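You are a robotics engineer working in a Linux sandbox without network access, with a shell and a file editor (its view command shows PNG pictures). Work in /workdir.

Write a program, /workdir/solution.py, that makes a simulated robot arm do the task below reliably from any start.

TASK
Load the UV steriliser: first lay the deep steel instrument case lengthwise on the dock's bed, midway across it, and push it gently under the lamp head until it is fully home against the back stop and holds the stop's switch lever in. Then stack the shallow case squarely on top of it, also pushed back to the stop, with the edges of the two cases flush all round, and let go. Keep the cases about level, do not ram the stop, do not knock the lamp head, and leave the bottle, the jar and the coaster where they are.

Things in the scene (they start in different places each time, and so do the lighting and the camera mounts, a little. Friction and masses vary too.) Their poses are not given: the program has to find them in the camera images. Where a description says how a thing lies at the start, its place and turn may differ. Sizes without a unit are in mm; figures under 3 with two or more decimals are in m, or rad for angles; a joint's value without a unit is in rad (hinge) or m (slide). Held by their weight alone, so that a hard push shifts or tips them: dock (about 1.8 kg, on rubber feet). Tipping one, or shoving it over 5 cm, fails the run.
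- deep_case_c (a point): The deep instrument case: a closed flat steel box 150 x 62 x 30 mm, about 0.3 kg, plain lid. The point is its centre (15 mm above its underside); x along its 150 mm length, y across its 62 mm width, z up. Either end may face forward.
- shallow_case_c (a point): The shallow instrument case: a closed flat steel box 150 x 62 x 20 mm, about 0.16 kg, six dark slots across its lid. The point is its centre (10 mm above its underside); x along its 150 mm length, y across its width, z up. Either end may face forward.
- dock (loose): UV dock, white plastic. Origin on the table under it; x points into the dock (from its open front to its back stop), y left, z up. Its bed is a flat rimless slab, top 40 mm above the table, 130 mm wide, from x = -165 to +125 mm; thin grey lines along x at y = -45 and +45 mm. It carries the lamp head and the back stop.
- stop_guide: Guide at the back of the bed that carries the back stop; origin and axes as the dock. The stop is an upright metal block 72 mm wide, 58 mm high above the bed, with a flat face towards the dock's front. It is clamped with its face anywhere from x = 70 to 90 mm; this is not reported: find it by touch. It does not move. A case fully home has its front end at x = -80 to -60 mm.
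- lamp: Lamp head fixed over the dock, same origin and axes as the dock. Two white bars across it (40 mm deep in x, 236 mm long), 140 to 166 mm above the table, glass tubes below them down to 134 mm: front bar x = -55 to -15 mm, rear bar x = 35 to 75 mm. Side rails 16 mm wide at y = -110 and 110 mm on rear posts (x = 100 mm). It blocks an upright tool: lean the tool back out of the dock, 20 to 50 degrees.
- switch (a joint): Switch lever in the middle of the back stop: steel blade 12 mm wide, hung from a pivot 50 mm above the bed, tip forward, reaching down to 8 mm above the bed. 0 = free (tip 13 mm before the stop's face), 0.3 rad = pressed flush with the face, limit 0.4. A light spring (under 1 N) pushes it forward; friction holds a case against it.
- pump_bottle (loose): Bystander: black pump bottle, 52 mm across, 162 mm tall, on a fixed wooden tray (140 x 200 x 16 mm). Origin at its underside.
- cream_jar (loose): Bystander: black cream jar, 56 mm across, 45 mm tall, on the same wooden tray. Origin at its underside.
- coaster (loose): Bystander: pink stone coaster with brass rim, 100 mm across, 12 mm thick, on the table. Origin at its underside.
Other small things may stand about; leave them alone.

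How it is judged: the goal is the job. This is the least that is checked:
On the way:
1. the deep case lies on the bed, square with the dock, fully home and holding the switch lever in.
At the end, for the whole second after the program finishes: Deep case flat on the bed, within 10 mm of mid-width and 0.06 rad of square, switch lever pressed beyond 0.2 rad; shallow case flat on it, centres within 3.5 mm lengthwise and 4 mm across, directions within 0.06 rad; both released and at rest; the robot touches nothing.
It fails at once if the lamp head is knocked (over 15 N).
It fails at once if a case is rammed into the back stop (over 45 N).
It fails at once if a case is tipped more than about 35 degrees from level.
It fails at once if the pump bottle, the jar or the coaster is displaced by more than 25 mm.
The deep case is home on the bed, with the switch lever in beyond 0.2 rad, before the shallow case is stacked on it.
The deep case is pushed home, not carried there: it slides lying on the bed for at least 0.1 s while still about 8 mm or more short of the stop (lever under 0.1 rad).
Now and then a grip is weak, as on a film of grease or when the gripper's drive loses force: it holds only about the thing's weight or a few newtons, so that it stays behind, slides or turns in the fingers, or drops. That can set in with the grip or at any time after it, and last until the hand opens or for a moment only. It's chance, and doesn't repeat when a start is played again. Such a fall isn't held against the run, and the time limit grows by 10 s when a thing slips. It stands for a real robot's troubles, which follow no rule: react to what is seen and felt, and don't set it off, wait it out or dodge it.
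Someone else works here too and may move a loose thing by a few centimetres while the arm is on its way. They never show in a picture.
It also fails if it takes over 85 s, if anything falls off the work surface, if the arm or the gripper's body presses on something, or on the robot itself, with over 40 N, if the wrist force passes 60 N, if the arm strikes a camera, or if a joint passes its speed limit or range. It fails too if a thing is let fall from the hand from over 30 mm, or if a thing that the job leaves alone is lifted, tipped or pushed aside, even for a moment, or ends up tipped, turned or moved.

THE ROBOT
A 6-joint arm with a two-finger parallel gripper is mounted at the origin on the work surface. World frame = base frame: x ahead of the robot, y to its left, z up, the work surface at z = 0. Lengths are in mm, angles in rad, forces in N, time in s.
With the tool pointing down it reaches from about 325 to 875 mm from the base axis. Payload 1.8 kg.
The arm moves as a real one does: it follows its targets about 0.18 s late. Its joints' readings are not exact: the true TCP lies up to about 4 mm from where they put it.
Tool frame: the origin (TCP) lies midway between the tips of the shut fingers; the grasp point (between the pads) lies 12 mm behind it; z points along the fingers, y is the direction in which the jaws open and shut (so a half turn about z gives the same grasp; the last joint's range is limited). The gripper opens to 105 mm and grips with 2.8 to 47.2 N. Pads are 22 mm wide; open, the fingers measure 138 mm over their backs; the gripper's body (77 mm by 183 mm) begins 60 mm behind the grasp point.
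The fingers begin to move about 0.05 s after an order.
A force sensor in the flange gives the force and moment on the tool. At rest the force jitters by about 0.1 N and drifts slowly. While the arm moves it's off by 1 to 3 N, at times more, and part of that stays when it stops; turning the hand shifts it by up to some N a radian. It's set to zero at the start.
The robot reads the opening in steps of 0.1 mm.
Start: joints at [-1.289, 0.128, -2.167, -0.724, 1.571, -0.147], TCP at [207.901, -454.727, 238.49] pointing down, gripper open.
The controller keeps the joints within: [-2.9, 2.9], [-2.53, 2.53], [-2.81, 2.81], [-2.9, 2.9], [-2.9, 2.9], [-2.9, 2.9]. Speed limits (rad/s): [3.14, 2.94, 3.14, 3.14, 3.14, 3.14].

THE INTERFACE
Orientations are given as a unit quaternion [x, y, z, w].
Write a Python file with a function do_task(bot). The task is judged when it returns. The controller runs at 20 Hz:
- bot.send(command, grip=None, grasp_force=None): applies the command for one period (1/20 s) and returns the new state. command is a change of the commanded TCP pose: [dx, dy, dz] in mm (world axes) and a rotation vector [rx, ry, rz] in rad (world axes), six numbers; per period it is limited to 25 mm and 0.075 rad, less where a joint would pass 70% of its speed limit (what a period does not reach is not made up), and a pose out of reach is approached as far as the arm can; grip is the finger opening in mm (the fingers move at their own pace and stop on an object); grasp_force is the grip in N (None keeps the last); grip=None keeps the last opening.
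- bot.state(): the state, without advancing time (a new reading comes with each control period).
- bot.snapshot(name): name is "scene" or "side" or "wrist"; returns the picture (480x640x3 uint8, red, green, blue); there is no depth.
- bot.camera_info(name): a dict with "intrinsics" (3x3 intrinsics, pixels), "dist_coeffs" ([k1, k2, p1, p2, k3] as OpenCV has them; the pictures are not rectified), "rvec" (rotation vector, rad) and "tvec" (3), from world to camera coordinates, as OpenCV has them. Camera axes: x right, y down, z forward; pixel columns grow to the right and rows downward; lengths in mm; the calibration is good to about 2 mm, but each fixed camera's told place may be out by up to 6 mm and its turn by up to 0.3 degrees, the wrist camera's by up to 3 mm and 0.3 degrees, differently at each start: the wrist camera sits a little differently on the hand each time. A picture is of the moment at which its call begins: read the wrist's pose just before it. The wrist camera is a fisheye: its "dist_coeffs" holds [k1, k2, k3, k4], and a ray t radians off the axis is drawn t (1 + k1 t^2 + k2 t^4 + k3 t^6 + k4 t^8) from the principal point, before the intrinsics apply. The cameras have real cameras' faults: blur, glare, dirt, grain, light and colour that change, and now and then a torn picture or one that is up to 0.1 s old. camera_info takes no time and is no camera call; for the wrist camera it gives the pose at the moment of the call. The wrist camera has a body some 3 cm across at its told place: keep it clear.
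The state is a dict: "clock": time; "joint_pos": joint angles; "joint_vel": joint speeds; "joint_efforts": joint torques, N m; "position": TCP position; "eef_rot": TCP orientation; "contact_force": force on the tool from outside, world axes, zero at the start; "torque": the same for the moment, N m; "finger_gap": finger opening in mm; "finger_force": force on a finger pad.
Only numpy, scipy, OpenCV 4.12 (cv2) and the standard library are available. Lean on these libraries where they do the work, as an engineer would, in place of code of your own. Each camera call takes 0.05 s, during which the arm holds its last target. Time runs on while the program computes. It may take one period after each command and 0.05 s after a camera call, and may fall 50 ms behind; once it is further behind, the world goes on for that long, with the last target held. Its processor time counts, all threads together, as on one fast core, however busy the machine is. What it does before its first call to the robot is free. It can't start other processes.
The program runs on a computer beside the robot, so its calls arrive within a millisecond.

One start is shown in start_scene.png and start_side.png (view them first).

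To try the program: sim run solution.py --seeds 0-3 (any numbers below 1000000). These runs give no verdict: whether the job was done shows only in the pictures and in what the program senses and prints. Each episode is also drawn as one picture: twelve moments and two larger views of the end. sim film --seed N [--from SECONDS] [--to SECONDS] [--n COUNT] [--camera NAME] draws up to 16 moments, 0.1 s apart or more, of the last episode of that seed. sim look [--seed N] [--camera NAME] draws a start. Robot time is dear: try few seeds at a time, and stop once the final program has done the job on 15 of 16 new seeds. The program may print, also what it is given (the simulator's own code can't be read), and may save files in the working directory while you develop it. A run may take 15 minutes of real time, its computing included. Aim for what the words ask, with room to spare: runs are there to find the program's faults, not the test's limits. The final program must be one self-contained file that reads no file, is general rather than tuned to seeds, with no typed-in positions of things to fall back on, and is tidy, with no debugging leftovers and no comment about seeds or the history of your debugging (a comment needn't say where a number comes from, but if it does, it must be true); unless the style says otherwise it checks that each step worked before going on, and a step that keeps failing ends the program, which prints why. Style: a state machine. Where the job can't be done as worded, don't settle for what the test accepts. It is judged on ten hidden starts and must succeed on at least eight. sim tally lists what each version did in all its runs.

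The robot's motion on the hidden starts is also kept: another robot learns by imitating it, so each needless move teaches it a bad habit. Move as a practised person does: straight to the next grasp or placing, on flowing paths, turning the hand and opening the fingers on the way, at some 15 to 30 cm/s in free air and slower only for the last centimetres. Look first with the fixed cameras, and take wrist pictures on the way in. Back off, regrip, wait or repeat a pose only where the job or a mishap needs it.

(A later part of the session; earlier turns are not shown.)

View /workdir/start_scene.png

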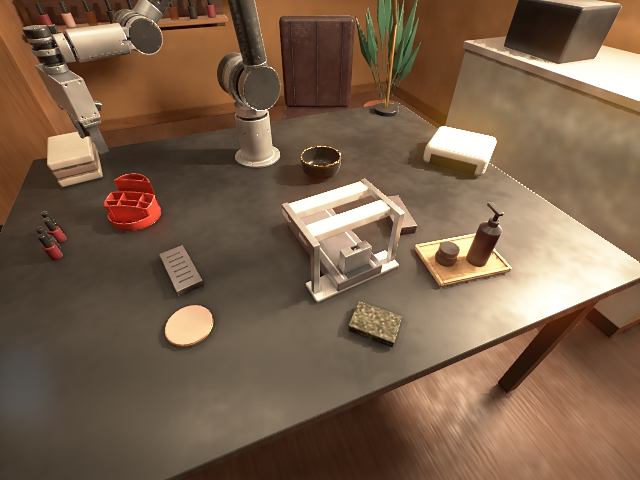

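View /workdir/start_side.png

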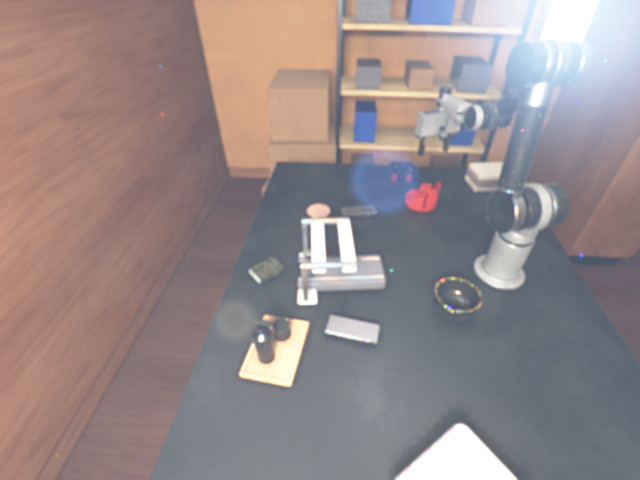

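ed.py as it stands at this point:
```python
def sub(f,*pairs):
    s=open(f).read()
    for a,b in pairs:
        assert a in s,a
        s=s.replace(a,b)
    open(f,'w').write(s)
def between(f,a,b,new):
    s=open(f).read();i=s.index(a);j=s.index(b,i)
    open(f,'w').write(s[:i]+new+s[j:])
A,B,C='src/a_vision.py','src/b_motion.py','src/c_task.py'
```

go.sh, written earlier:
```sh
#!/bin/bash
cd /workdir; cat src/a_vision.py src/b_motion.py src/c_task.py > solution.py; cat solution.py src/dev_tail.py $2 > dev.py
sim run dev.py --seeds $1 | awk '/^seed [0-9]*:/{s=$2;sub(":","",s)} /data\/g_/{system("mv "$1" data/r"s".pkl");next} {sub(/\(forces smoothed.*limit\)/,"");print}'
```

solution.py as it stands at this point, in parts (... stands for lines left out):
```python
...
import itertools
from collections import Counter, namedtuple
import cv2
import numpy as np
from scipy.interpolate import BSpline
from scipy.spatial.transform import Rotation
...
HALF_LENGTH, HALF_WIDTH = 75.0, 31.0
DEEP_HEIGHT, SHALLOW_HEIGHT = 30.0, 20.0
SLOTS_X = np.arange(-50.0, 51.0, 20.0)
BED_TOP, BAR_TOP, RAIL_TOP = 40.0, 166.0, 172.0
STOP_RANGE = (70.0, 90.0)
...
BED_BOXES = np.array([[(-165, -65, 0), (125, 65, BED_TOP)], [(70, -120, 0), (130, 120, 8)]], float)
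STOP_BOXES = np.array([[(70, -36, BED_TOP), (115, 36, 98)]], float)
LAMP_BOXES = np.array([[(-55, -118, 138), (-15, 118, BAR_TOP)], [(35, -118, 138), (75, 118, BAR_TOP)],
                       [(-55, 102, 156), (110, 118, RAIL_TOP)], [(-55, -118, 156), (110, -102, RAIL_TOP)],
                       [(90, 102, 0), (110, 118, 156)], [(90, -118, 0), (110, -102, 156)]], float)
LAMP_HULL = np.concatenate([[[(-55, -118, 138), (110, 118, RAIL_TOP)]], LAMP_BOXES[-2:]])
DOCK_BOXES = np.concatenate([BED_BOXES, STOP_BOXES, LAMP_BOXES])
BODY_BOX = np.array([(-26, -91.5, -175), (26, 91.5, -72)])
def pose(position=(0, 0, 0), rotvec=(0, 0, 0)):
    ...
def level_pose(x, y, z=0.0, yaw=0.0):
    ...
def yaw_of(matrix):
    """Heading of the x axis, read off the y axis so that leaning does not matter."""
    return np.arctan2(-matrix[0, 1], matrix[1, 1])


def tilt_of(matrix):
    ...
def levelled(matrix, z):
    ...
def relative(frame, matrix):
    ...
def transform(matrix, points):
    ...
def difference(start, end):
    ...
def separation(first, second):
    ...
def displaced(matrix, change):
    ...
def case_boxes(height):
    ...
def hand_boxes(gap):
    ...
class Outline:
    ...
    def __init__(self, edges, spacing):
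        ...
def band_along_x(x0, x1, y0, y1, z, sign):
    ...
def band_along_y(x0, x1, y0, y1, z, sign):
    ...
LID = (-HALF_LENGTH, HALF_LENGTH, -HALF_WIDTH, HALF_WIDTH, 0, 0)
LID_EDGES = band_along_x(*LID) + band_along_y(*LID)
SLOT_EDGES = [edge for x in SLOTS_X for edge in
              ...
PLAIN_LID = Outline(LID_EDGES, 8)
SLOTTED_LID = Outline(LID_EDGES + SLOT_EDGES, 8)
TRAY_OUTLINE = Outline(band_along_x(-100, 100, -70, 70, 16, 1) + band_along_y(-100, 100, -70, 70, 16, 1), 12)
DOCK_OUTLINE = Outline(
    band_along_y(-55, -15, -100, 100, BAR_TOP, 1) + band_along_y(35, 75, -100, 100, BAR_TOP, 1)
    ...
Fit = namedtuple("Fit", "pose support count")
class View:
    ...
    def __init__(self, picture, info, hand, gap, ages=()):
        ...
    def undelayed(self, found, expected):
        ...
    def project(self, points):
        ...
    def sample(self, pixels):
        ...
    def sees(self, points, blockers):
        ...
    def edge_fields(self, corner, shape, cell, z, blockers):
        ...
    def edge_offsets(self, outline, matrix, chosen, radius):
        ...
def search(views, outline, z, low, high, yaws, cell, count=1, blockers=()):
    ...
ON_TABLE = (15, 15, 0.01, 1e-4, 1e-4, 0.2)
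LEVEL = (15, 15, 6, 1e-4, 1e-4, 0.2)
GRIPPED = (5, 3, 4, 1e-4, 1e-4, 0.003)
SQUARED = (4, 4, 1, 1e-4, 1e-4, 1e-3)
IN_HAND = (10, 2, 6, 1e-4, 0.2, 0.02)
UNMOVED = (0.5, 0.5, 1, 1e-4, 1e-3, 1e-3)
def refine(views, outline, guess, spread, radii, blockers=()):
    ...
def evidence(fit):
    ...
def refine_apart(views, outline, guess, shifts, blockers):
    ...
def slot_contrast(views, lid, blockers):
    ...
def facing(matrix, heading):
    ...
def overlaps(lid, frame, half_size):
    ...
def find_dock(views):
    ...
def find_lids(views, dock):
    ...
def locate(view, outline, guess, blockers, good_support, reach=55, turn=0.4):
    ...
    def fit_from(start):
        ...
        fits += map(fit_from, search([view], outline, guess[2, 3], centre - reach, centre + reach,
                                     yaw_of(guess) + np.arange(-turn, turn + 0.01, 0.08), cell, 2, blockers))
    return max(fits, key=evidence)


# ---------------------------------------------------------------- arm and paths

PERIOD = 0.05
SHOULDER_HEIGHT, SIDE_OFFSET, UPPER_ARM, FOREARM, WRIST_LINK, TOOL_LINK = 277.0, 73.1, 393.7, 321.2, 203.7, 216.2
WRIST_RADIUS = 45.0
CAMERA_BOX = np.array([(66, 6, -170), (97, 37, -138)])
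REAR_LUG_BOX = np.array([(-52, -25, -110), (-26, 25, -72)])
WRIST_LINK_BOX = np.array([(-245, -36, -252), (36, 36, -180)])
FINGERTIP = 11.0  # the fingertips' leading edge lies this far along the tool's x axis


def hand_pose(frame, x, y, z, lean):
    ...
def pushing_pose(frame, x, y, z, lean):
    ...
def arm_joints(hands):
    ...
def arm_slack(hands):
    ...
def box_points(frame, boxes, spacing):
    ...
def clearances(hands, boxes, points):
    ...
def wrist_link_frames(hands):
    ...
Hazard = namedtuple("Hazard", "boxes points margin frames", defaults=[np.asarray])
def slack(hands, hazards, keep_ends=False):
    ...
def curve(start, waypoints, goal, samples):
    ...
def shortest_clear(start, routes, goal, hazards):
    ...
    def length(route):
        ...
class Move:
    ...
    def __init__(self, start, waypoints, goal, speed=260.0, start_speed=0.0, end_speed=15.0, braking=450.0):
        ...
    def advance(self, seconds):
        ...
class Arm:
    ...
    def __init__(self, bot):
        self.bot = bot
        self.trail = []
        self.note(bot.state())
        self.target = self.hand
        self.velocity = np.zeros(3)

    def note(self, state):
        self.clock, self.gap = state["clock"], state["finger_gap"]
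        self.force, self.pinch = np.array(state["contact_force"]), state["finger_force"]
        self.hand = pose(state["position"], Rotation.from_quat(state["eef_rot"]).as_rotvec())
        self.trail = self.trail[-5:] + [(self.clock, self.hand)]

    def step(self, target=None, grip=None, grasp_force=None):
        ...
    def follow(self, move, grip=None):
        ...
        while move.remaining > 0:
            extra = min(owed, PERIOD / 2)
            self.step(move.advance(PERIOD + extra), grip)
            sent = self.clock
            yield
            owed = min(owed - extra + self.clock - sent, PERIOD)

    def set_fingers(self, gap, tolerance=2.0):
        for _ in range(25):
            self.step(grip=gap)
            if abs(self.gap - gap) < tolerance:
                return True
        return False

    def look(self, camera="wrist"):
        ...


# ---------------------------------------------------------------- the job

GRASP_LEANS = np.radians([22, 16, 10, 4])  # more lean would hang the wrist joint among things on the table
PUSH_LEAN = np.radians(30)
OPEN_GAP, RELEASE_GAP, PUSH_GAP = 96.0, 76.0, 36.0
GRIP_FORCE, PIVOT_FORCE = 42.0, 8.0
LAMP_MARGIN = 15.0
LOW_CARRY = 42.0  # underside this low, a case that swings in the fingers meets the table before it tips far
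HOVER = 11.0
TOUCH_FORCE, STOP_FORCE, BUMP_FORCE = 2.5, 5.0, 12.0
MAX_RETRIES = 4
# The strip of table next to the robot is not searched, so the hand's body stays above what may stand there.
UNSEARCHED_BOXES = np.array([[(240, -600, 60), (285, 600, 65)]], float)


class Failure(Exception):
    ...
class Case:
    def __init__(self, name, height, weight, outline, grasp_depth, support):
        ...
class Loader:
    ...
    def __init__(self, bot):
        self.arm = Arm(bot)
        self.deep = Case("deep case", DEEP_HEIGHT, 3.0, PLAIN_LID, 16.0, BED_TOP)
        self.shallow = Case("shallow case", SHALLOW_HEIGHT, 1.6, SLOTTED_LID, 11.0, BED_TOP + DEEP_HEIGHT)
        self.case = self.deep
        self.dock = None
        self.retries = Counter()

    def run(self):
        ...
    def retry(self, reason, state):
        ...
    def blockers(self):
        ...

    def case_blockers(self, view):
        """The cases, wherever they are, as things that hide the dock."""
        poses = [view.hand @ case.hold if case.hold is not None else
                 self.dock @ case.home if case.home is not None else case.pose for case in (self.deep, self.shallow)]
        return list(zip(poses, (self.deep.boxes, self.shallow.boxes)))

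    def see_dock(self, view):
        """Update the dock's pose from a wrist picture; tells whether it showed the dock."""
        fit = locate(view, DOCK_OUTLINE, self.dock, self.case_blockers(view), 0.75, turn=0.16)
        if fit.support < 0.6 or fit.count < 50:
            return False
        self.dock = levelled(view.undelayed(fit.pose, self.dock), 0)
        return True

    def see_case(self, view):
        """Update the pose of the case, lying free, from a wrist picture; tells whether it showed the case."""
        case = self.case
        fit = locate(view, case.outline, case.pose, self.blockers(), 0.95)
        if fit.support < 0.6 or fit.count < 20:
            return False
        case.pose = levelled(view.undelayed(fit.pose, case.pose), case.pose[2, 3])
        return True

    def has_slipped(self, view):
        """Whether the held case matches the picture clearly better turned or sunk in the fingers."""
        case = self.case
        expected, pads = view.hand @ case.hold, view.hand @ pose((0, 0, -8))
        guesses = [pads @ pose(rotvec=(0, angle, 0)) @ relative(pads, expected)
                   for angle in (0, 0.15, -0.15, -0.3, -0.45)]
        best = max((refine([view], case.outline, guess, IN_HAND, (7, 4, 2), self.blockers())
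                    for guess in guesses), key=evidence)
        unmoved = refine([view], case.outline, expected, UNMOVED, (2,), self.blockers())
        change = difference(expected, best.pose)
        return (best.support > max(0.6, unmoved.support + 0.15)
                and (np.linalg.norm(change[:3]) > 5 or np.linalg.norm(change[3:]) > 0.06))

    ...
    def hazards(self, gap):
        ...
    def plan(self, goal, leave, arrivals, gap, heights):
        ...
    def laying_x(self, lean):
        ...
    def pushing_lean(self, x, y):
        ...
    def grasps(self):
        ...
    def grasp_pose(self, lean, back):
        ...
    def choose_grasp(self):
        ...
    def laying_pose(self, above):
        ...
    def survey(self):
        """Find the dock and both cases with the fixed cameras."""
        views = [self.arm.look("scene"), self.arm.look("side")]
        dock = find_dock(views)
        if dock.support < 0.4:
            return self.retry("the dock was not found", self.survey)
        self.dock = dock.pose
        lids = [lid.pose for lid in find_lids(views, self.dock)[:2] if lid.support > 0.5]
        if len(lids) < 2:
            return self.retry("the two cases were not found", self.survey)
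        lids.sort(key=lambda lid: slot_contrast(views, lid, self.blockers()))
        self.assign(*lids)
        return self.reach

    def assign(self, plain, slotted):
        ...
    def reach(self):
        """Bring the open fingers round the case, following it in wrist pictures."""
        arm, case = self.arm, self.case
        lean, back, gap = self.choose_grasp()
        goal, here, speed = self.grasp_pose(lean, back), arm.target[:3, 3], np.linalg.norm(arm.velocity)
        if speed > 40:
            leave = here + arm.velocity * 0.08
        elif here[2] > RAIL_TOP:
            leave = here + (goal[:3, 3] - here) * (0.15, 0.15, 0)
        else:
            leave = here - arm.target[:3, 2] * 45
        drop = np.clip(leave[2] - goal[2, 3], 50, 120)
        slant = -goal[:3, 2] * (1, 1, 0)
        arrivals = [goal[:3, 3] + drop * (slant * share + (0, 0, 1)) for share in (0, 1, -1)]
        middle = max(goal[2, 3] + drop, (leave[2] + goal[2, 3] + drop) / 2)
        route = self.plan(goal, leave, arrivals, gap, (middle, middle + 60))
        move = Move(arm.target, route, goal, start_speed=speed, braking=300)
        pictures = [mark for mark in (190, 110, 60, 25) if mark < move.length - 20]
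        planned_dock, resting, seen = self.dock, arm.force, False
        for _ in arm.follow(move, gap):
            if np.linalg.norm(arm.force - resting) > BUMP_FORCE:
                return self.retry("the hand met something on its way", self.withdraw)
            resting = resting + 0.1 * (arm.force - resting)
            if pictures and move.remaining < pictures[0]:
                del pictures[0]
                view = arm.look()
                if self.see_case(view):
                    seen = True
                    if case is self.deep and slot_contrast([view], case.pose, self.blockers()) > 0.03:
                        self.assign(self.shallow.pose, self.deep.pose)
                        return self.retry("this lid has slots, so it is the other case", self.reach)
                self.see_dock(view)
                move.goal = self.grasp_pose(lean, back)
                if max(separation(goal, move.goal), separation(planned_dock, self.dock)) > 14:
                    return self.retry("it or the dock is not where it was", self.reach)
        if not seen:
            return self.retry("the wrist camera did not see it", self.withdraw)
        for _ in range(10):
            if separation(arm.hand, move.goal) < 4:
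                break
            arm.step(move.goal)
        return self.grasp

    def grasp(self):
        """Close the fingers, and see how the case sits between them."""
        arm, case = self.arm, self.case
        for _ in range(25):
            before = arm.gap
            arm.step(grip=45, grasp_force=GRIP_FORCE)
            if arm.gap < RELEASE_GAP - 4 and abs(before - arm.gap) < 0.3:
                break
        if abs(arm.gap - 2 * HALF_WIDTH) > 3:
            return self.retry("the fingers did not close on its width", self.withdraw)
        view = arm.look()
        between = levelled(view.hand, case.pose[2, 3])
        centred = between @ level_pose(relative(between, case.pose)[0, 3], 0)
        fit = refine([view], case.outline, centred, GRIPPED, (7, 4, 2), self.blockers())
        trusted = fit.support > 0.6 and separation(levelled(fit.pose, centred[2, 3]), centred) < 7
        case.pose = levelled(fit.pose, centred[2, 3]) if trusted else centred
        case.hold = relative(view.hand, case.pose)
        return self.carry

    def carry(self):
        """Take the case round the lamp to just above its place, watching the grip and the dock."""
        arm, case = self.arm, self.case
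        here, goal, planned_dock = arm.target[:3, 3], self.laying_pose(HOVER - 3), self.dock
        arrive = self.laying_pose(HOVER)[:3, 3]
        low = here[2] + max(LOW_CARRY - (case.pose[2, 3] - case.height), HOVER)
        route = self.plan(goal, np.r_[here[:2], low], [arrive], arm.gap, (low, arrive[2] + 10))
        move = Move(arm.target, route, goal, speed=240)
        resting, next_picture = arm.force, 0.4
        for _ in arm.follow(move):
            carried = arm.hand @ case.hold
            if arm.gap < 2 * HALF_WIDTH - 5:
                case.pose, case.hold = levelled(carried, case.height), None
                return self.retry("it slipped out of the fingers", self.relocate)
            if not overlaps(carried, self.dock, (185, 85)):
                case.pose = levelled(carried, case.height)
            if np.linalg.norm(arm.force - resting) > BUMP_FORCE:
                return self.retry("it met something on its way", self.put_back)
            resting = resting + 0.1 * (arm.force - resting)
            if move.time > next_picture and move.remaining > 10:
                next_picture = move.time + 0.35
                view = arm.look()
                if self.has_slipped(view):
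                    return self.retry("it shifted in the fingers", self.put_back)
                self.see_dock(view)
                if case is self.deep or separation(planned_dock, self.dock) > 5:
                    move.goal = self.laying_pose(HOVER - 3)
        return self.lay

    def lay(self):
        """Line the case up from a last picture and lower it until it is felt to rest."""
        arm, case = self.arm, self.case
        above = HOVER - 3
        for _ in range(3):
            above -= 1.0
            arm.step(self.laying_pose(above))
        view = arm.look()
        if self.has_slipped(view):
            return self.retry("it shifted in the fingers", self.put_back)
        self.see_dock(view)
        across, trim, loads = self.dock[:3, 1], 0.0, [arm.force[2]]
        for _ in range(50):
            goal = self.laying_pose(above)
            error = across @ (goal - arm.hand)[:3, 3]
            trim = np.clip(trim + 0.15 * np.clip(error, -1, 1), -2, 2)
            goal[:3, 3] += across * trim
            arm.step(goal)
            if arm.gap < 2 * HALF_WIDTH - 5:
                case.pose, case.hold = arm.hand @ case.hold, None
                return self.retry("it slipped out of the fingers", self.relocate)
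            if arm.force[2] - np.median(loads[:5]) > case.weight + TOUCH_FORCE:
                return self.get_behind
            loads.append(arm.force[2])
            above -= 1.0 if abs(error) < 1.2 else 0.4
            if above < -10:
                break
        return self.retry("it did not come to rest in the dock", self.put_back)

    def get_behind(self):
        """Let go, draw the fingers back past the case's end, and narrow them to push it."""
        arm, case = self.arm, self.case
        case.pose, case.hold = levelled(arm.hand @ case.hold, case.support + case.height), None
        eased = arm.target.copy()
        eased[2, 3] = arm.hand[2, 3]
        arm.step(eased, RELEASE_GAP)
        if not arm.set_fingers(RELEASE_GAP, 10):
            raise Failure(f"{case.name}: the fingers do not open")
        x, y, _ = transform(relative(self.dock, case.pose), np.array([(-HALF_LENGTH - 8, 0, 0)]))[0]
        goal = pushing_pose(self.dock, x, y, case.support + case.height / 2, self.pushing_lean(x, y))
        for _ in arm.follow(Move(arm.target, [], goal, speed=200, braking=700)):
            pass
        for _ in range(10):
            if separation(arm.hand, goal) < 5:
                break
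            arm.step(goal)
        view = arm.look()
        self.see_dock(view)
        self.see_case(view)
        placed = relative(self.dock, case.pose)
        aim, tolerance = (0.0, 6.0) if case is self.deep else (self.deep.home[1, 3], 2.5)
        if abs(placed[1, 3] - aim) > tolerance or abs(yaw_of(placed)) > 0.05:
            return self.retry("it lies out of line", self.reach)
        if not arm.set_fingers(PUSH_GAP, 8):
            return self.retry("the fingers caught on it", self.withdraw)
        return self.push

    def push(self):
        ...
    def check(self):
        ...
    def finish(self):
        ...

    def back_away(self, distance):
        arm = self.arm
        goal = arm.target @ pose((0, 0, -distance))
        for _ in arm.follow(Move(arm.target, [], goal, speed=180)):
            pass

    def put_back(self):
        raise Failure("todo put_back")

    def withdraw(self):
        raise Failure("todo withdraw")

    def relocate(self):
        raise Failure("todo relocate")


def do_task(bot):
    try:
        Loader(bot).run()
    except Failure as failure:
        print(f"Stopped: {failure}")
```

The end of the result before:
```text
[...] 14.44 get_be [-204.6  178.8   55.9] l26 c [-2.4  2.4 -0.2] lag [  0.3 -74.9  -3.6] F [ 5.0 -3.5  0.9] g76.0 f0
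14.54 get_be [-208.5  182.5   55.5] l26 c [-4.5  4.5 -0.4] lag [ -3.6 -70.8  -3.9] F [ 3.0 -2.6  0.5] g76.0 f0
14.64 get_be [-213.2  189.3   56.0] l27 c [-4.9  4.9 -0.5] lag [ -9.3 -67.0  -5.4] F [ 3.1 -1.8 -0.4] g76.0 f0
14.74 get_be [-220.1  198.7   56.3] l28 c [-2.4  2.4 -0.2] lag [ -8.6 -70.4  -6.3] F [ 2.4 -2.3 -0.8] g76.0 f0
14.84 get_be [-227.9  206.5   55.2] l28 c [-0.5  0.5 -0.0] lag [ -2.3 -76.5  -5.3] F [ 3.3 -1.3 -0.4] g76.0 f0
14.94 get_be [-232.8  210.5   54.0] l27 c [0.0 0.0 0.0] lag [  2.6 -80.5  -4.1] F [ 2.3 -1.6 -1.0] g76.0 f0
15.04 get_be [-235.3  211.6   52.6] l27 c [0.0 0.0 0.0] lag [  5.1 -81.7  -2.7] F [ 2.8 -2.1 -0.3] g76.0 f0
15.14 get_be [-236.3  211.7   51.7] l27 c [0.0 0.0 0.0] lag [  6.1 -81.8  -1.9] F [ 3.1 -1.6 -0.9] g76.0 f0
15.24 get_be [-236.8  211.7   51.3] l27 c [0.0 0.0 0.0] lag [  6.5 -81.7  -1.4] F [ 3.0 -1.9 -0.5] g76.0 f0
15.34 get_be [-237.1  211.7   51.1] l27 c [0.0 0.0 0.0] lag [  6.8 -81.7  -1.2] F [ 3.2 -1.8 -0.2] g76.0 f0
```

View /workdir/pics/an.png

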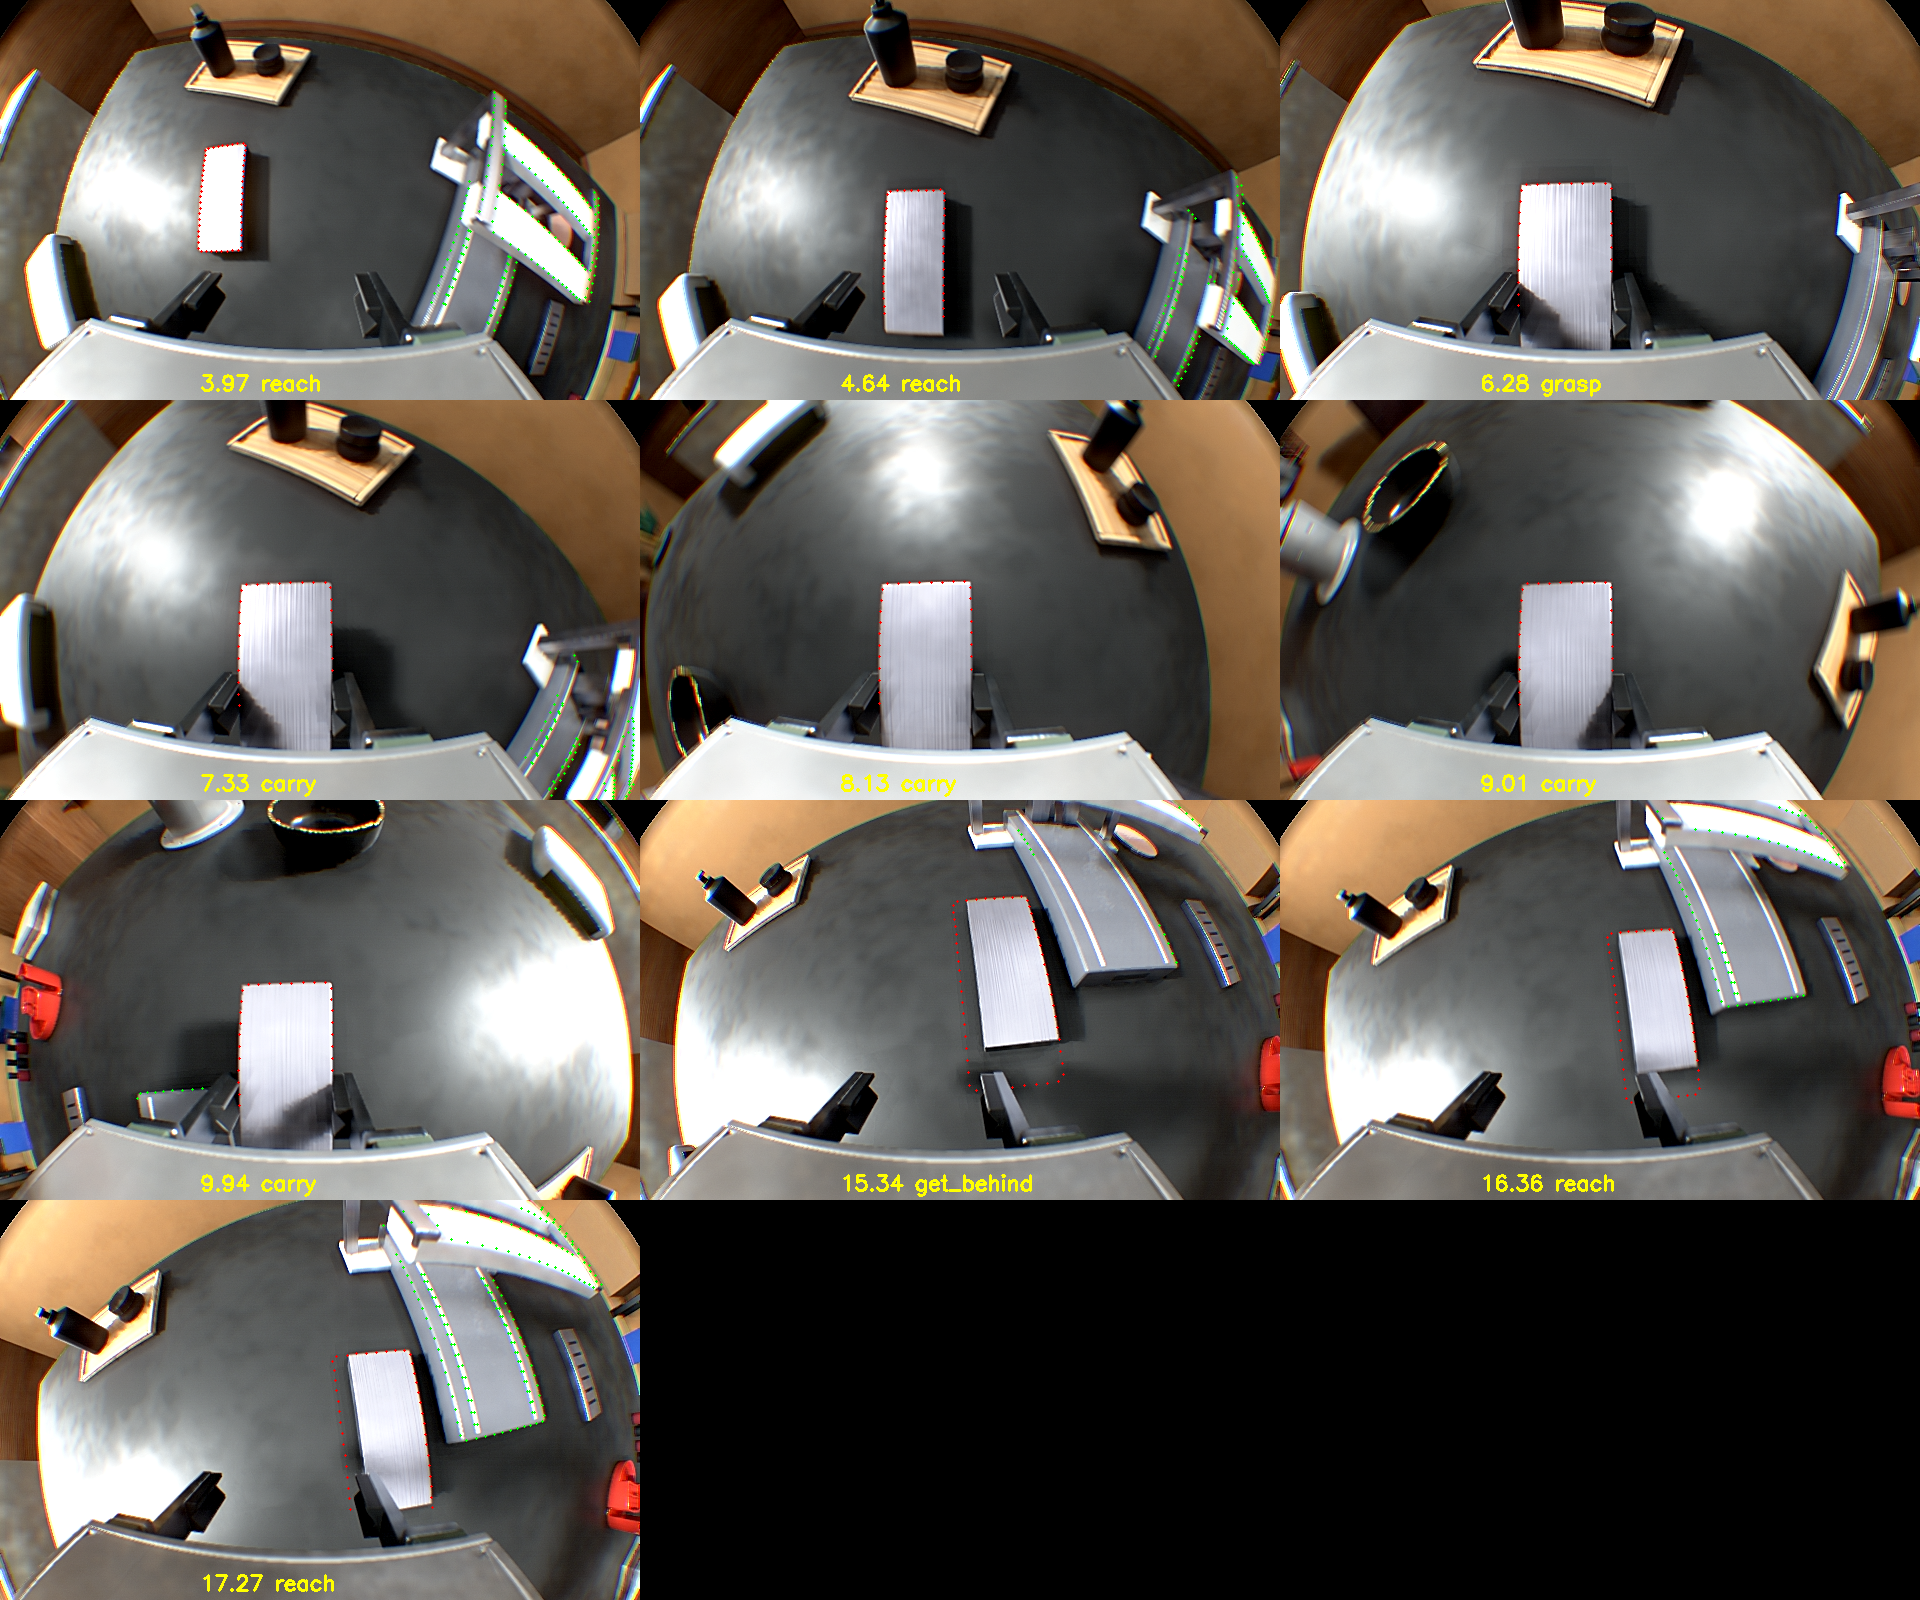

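```bash
cd /workdir; python3 - <<'E'
from ed import *
sub(A,('''    """Heading of the x axis, read off the y axis so that leaning does not matter."""
    return np.arctan2(-matrix[0, 1], matrix[1, 1])''','''    return np.arctan2(matrix[1, 0], matrix[0, 0])'''))
between(C,"    def see_dock(self","    def see_case(",'''    def see_dock(self, view):
        """Update the dock's pose from a wrist picture, unless that shows it too much from the side."""
        _, aside, height = transform(np.linalg.inv(self.dock), view.eye[None])[0]
        if abs(aside) > 100 + (height - BAR_TOP):
            return
        fit = locate(view, DOCK_OUTLINE, self.dock, self.case_blockers(view), 0.75, turn=0.16)
        found = levelled(view.undelayed(fit.pose, self.dock), 0)
        if fit.count > 60 and fit.support > (0.65 if separation(found, self.dock) < 8 else 0.78):
            self.dock = found

    def recheck_dock(self, views):
        """Take the dock's pose from the fixed cameras if they show that it has been moved."""
        fit = refine_apart(views, DOCK_OUTLINE, self.dock, [(0, 0)], self.blockers())
        if fit.support < 0.8 * self.dock_support:
            fit = max(fit, find_dock(views), key=evidence)
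        if fit.support > 0.75 * self.dock_support and separation(fit.pose, self.dock) > 15:
            self.dock = fit.pose

''')
sub(C,("        self.dock = None\n","        self.dock = None\n        self.dock_support = None  # how well the fixed cameras matched it at first\n"),
("self.dock = dock.pose\n","self.dock, self.dock_support = dock.pose, dock.support\n"),
('views = [self.arm.look("scene"), self.arm.look("side")]','views = self.arm.look_around()'),
('''        arm, case = self.arm, self.case
        for _ in range(25):
            before = arm.gap
            arm.step(grip=45, grasp_force=GRIP_FORCE)
''','''        arm, case = self.arm, self.case
        arm.step(grip=45, grasp_force=GRIP_FORCE)
        self.recheck_dock(arm.look_around())
        for _ in range(25):
            before = arm.gap
            arm.step()
'''))
s=open(B).read().rstrip()+'''

    def look_around(self):
        return [self.look("scene"), self.look("side")]

'''
open(B,'w').write(s)
between(C,"    def put_back(self)","def do_task",'''    def put_back(self):
        """Return along the way it came to where the case last had firm ground under it, and set it down."""
        arm, case = self.arm, self.case
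        *waypoints, goal = self.way_back[::-1]
        if separation(arm.target, goal) > 3:
            for _ in arm.follow(Move(arm.target, [hand[:3, 3] for hand in waypoints[2::3]], goal, speed=150)):
                if self.is_empty() or arm.jolt > BUMP_FORCE:
                    break
        goal = arm.target.copy()
        goal[2, 3] = min(goal[2, 3] - 1, case.pose[2, 3] - case.grasp_depth - 1)
        for _ in arm.follow(Move(arm.target, [], goal, speed=80, braking=150)):
            if self.is_empty() or arm.jolt > BUMP_FORCE:
                break
        arm.settle(arm.target, 2)
        case.pose, case.hold = arm.hand @ case.hold, None
        return self.withdraw

    def withdraw(self):
        """Let go and lift the hand clear, to see what has happened."""
        arm = self.arm
        arm.step(arm.hand)
        if arm.pinch > 1:
            arm.set_fingers(min(arm.gap + 18, OPEN_GAP), 6)
        self.back_away(45)
        return self.relocate

    def relocate(self):
        """Find the case again, on the table, the bed or the other case."""
        arm, case = self.arm, self.case
        arm.settle(arm.target, 3)
        view = arm.look()
        self.see_dock(view)
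        centre, yaws = case.pose[:2, 3], yaw_of(case.pose) + np.arange(-0.9, 0.91, 0.1)
        floors = sorted({0.0, BED_TOP, case.support})
        guesses = [guess for floor in floors for guess in
                   search([view], case.outline, floor + case.height, centre - 110, centre + 110, yaws, 3, 2,
                          self.blockers())]
        fit = max((refine([view], case.outline, guess, TILTED, (9, 6, 4, 2, 2), self.blockers())
                   for guess in guesses), key=evidence)
        if fit.support > 0.7 and fit.count > 20:
            case.pose = facing(fit.pose, yaw_of(self.dock))
            lid = min(np.add(floors, case.height), key=lambda z: abs(z - fit.pose[2, 3]))
            case.pose = levelled(case.pose, lid if tilt_of(fit.pose) < 0.12 else max(fit.pose[2, 3], case.height))
            return self.reach
        views = arm.look_around()
        self.recheck_dock(views)
        lids = [lid.pose for lid in find_lids(views, self.dock)
                if lid.support > 0.6 and np.linalg.norm(lid.pose[:2, 3] - centre) < 160]
        if not lids:
            return self.retry("it was not found again", self.withdraw)
        case.pose = levelled(lids[0], case.height)
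        return self.reach


''')
sub(A,("GRIPPED =","TILTED = (15, 15, 15, 0.15, 0.15, 0.2)\nGRIPPED ="))
sub(B,('''        self.trail = []
''','''        self.trail = []
        self.steady_force = np.zeros(3)
'''),('''        self.hand = pose(state''','''        self.jolt = np.linalg.norm(self.force - self.steady_force)  # the sensor's slow drift taken out
        self.steady_force += 0.04 * (self.force - self.steady_force)
        self.hand = pose(state'''),
('''    def set_fingers''','''    def settle(self, goal, tolerance):
        """Let the lagging arm catch up with a goal; tells whether it did."""
        for _ in range(12):
            if separation(self.hand, goal) < tolerance:
                return True
            if self.jolt > BUMP_FORCE:
                break
            self.step(goal)
        return False

    def set_fingers'''),("PERIOD = 0.05\n","PERIOD = 0.05\nBUMP_FORCE = 12.0  # a sudden force beyond this means that the hand has met something\n"))
sub(C,("TOUCH_FORCE, STOP_FORCE, BUMP_FORCE = 2.5, 5.0, 12.0","TOUCH_FORCE, STOP_FORCE = 2.5, 5.0"),
("GRIP_FORCE, PIVOT_FORCE = 42.0, 8.0","GRIP_FORCE = 42.0"),
("np.linalg.norm(arm.force - resting) > BUMP_FORCE","arm.jolt > BUMP_FORCE"),
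("            resting = resting + 0.1 * (arm.force - resting)\n",""),
("planned_dock, resting, seen = self.dock, arm.force, False","planned_dock, seen = self.dock, False"),
("resting, next_picture = arm.force, 0.4","self.way_back, next_picture = [arm.target], 0.4"),
('''        for _ in range(10):
            if separation(arm.hand, move.goal) < 4:
                break
            arm.step(move.goal)
''','''        if not arm.settle(move.goal, 4):
            return self.retry("the hand did not get to it", self.withdraw)
'''),
('''        for _ in range(10):
            if separation(arm.hand, goal) < 5:
                break
            arm.step(goal)
''','''        arm.settle(goal, 5)
'''),
("arm.gap < 2 * HALF_WIDTH - 5:","self.is_empty():"),
("    def has_slipped(",'''    def is_empty(self):
        return self.arm.gap < 2 * HALF_WIDTH - 5

    def has_slipped('''),
('''            if not overlaps(carried, self.dock, (185, 85)):
                case.pose = levelled(carried, case.height)
''','''            if overlaps(arm.target @ case.hold, self.dock, (190, 105)):
                self.way_back.append(arm.target)
            else:
                self.way_back, case.pose = [arm.target], levelled(carried, case.height)
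'''),
("        self.retries = Counter()\n","        self.way_back = []  # TCP poses since the carried case was last over a place to set it down\n        self.retries = Counter()\n"))
E
./go.sh 3-4
```

```text
seed 3: ran (30.42 s, 1.38 s of it while the program computed)
  peaks : {'wrist_N': 9.65, 'joint_speed': 0.53}; upsets: ['deep_case was moved 25 mm at 3.4 s']
  printed:
    4.5 s, deep case: it or the dock is not where it was
    16.9 s, shallow case: it shifted in the fingers
    Both cases are home, 0.4 mm apart lengthwise and 1.9 mm across.
    survey@0.0 reach@0.1 reach@4.5 grasp@5.6 carry@6.0 lay@8.6 get_behind@9.7 push@11.2 check@12.9 reach@13.0 grasp@15.2 carry@15.6 put_back@16.9 withdraw@19.9 relocate@20.7 reach@20.9 grasp@22.9 carry@23.3 lay@24.7 get_behind@25.5 push@26.9 check@28.4 finish@28.4
    deep case touch -76.7 seen [-77.3   4.7]; shallow case touch -77.2 seen [-77.5   6.5]; 
seed 4: ran (23.17 s, 0.92 s of it while the program computed)
  peaks : {'wrist_N': 9.7, 'joint_speed': 0.51}
  printed:
    Both cases are home, 1.1 mm apart lengthwise and 0.2 mm across.
    survey@0.0 reach@0.1 grasp@5.5 carry@5.9 lay@8.2 get_behind@9.0 push@10.4 check@12.7 reach@12.7 grasp@15.2 carry@15.6 lay@17.4 get_behind@18.2 push@19.7 check@21.1 finish@21.2
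    deep case touch -67.4 seen [-67.4   2.6]; shallow case touch -68.5 seen [-67.3   2.7]; 
seed 3 drawn, picture: /workdir/pics/film_41_3.png
seed 4 drawn, picture: /workdir/pics/film_41_4.png
2 run
```

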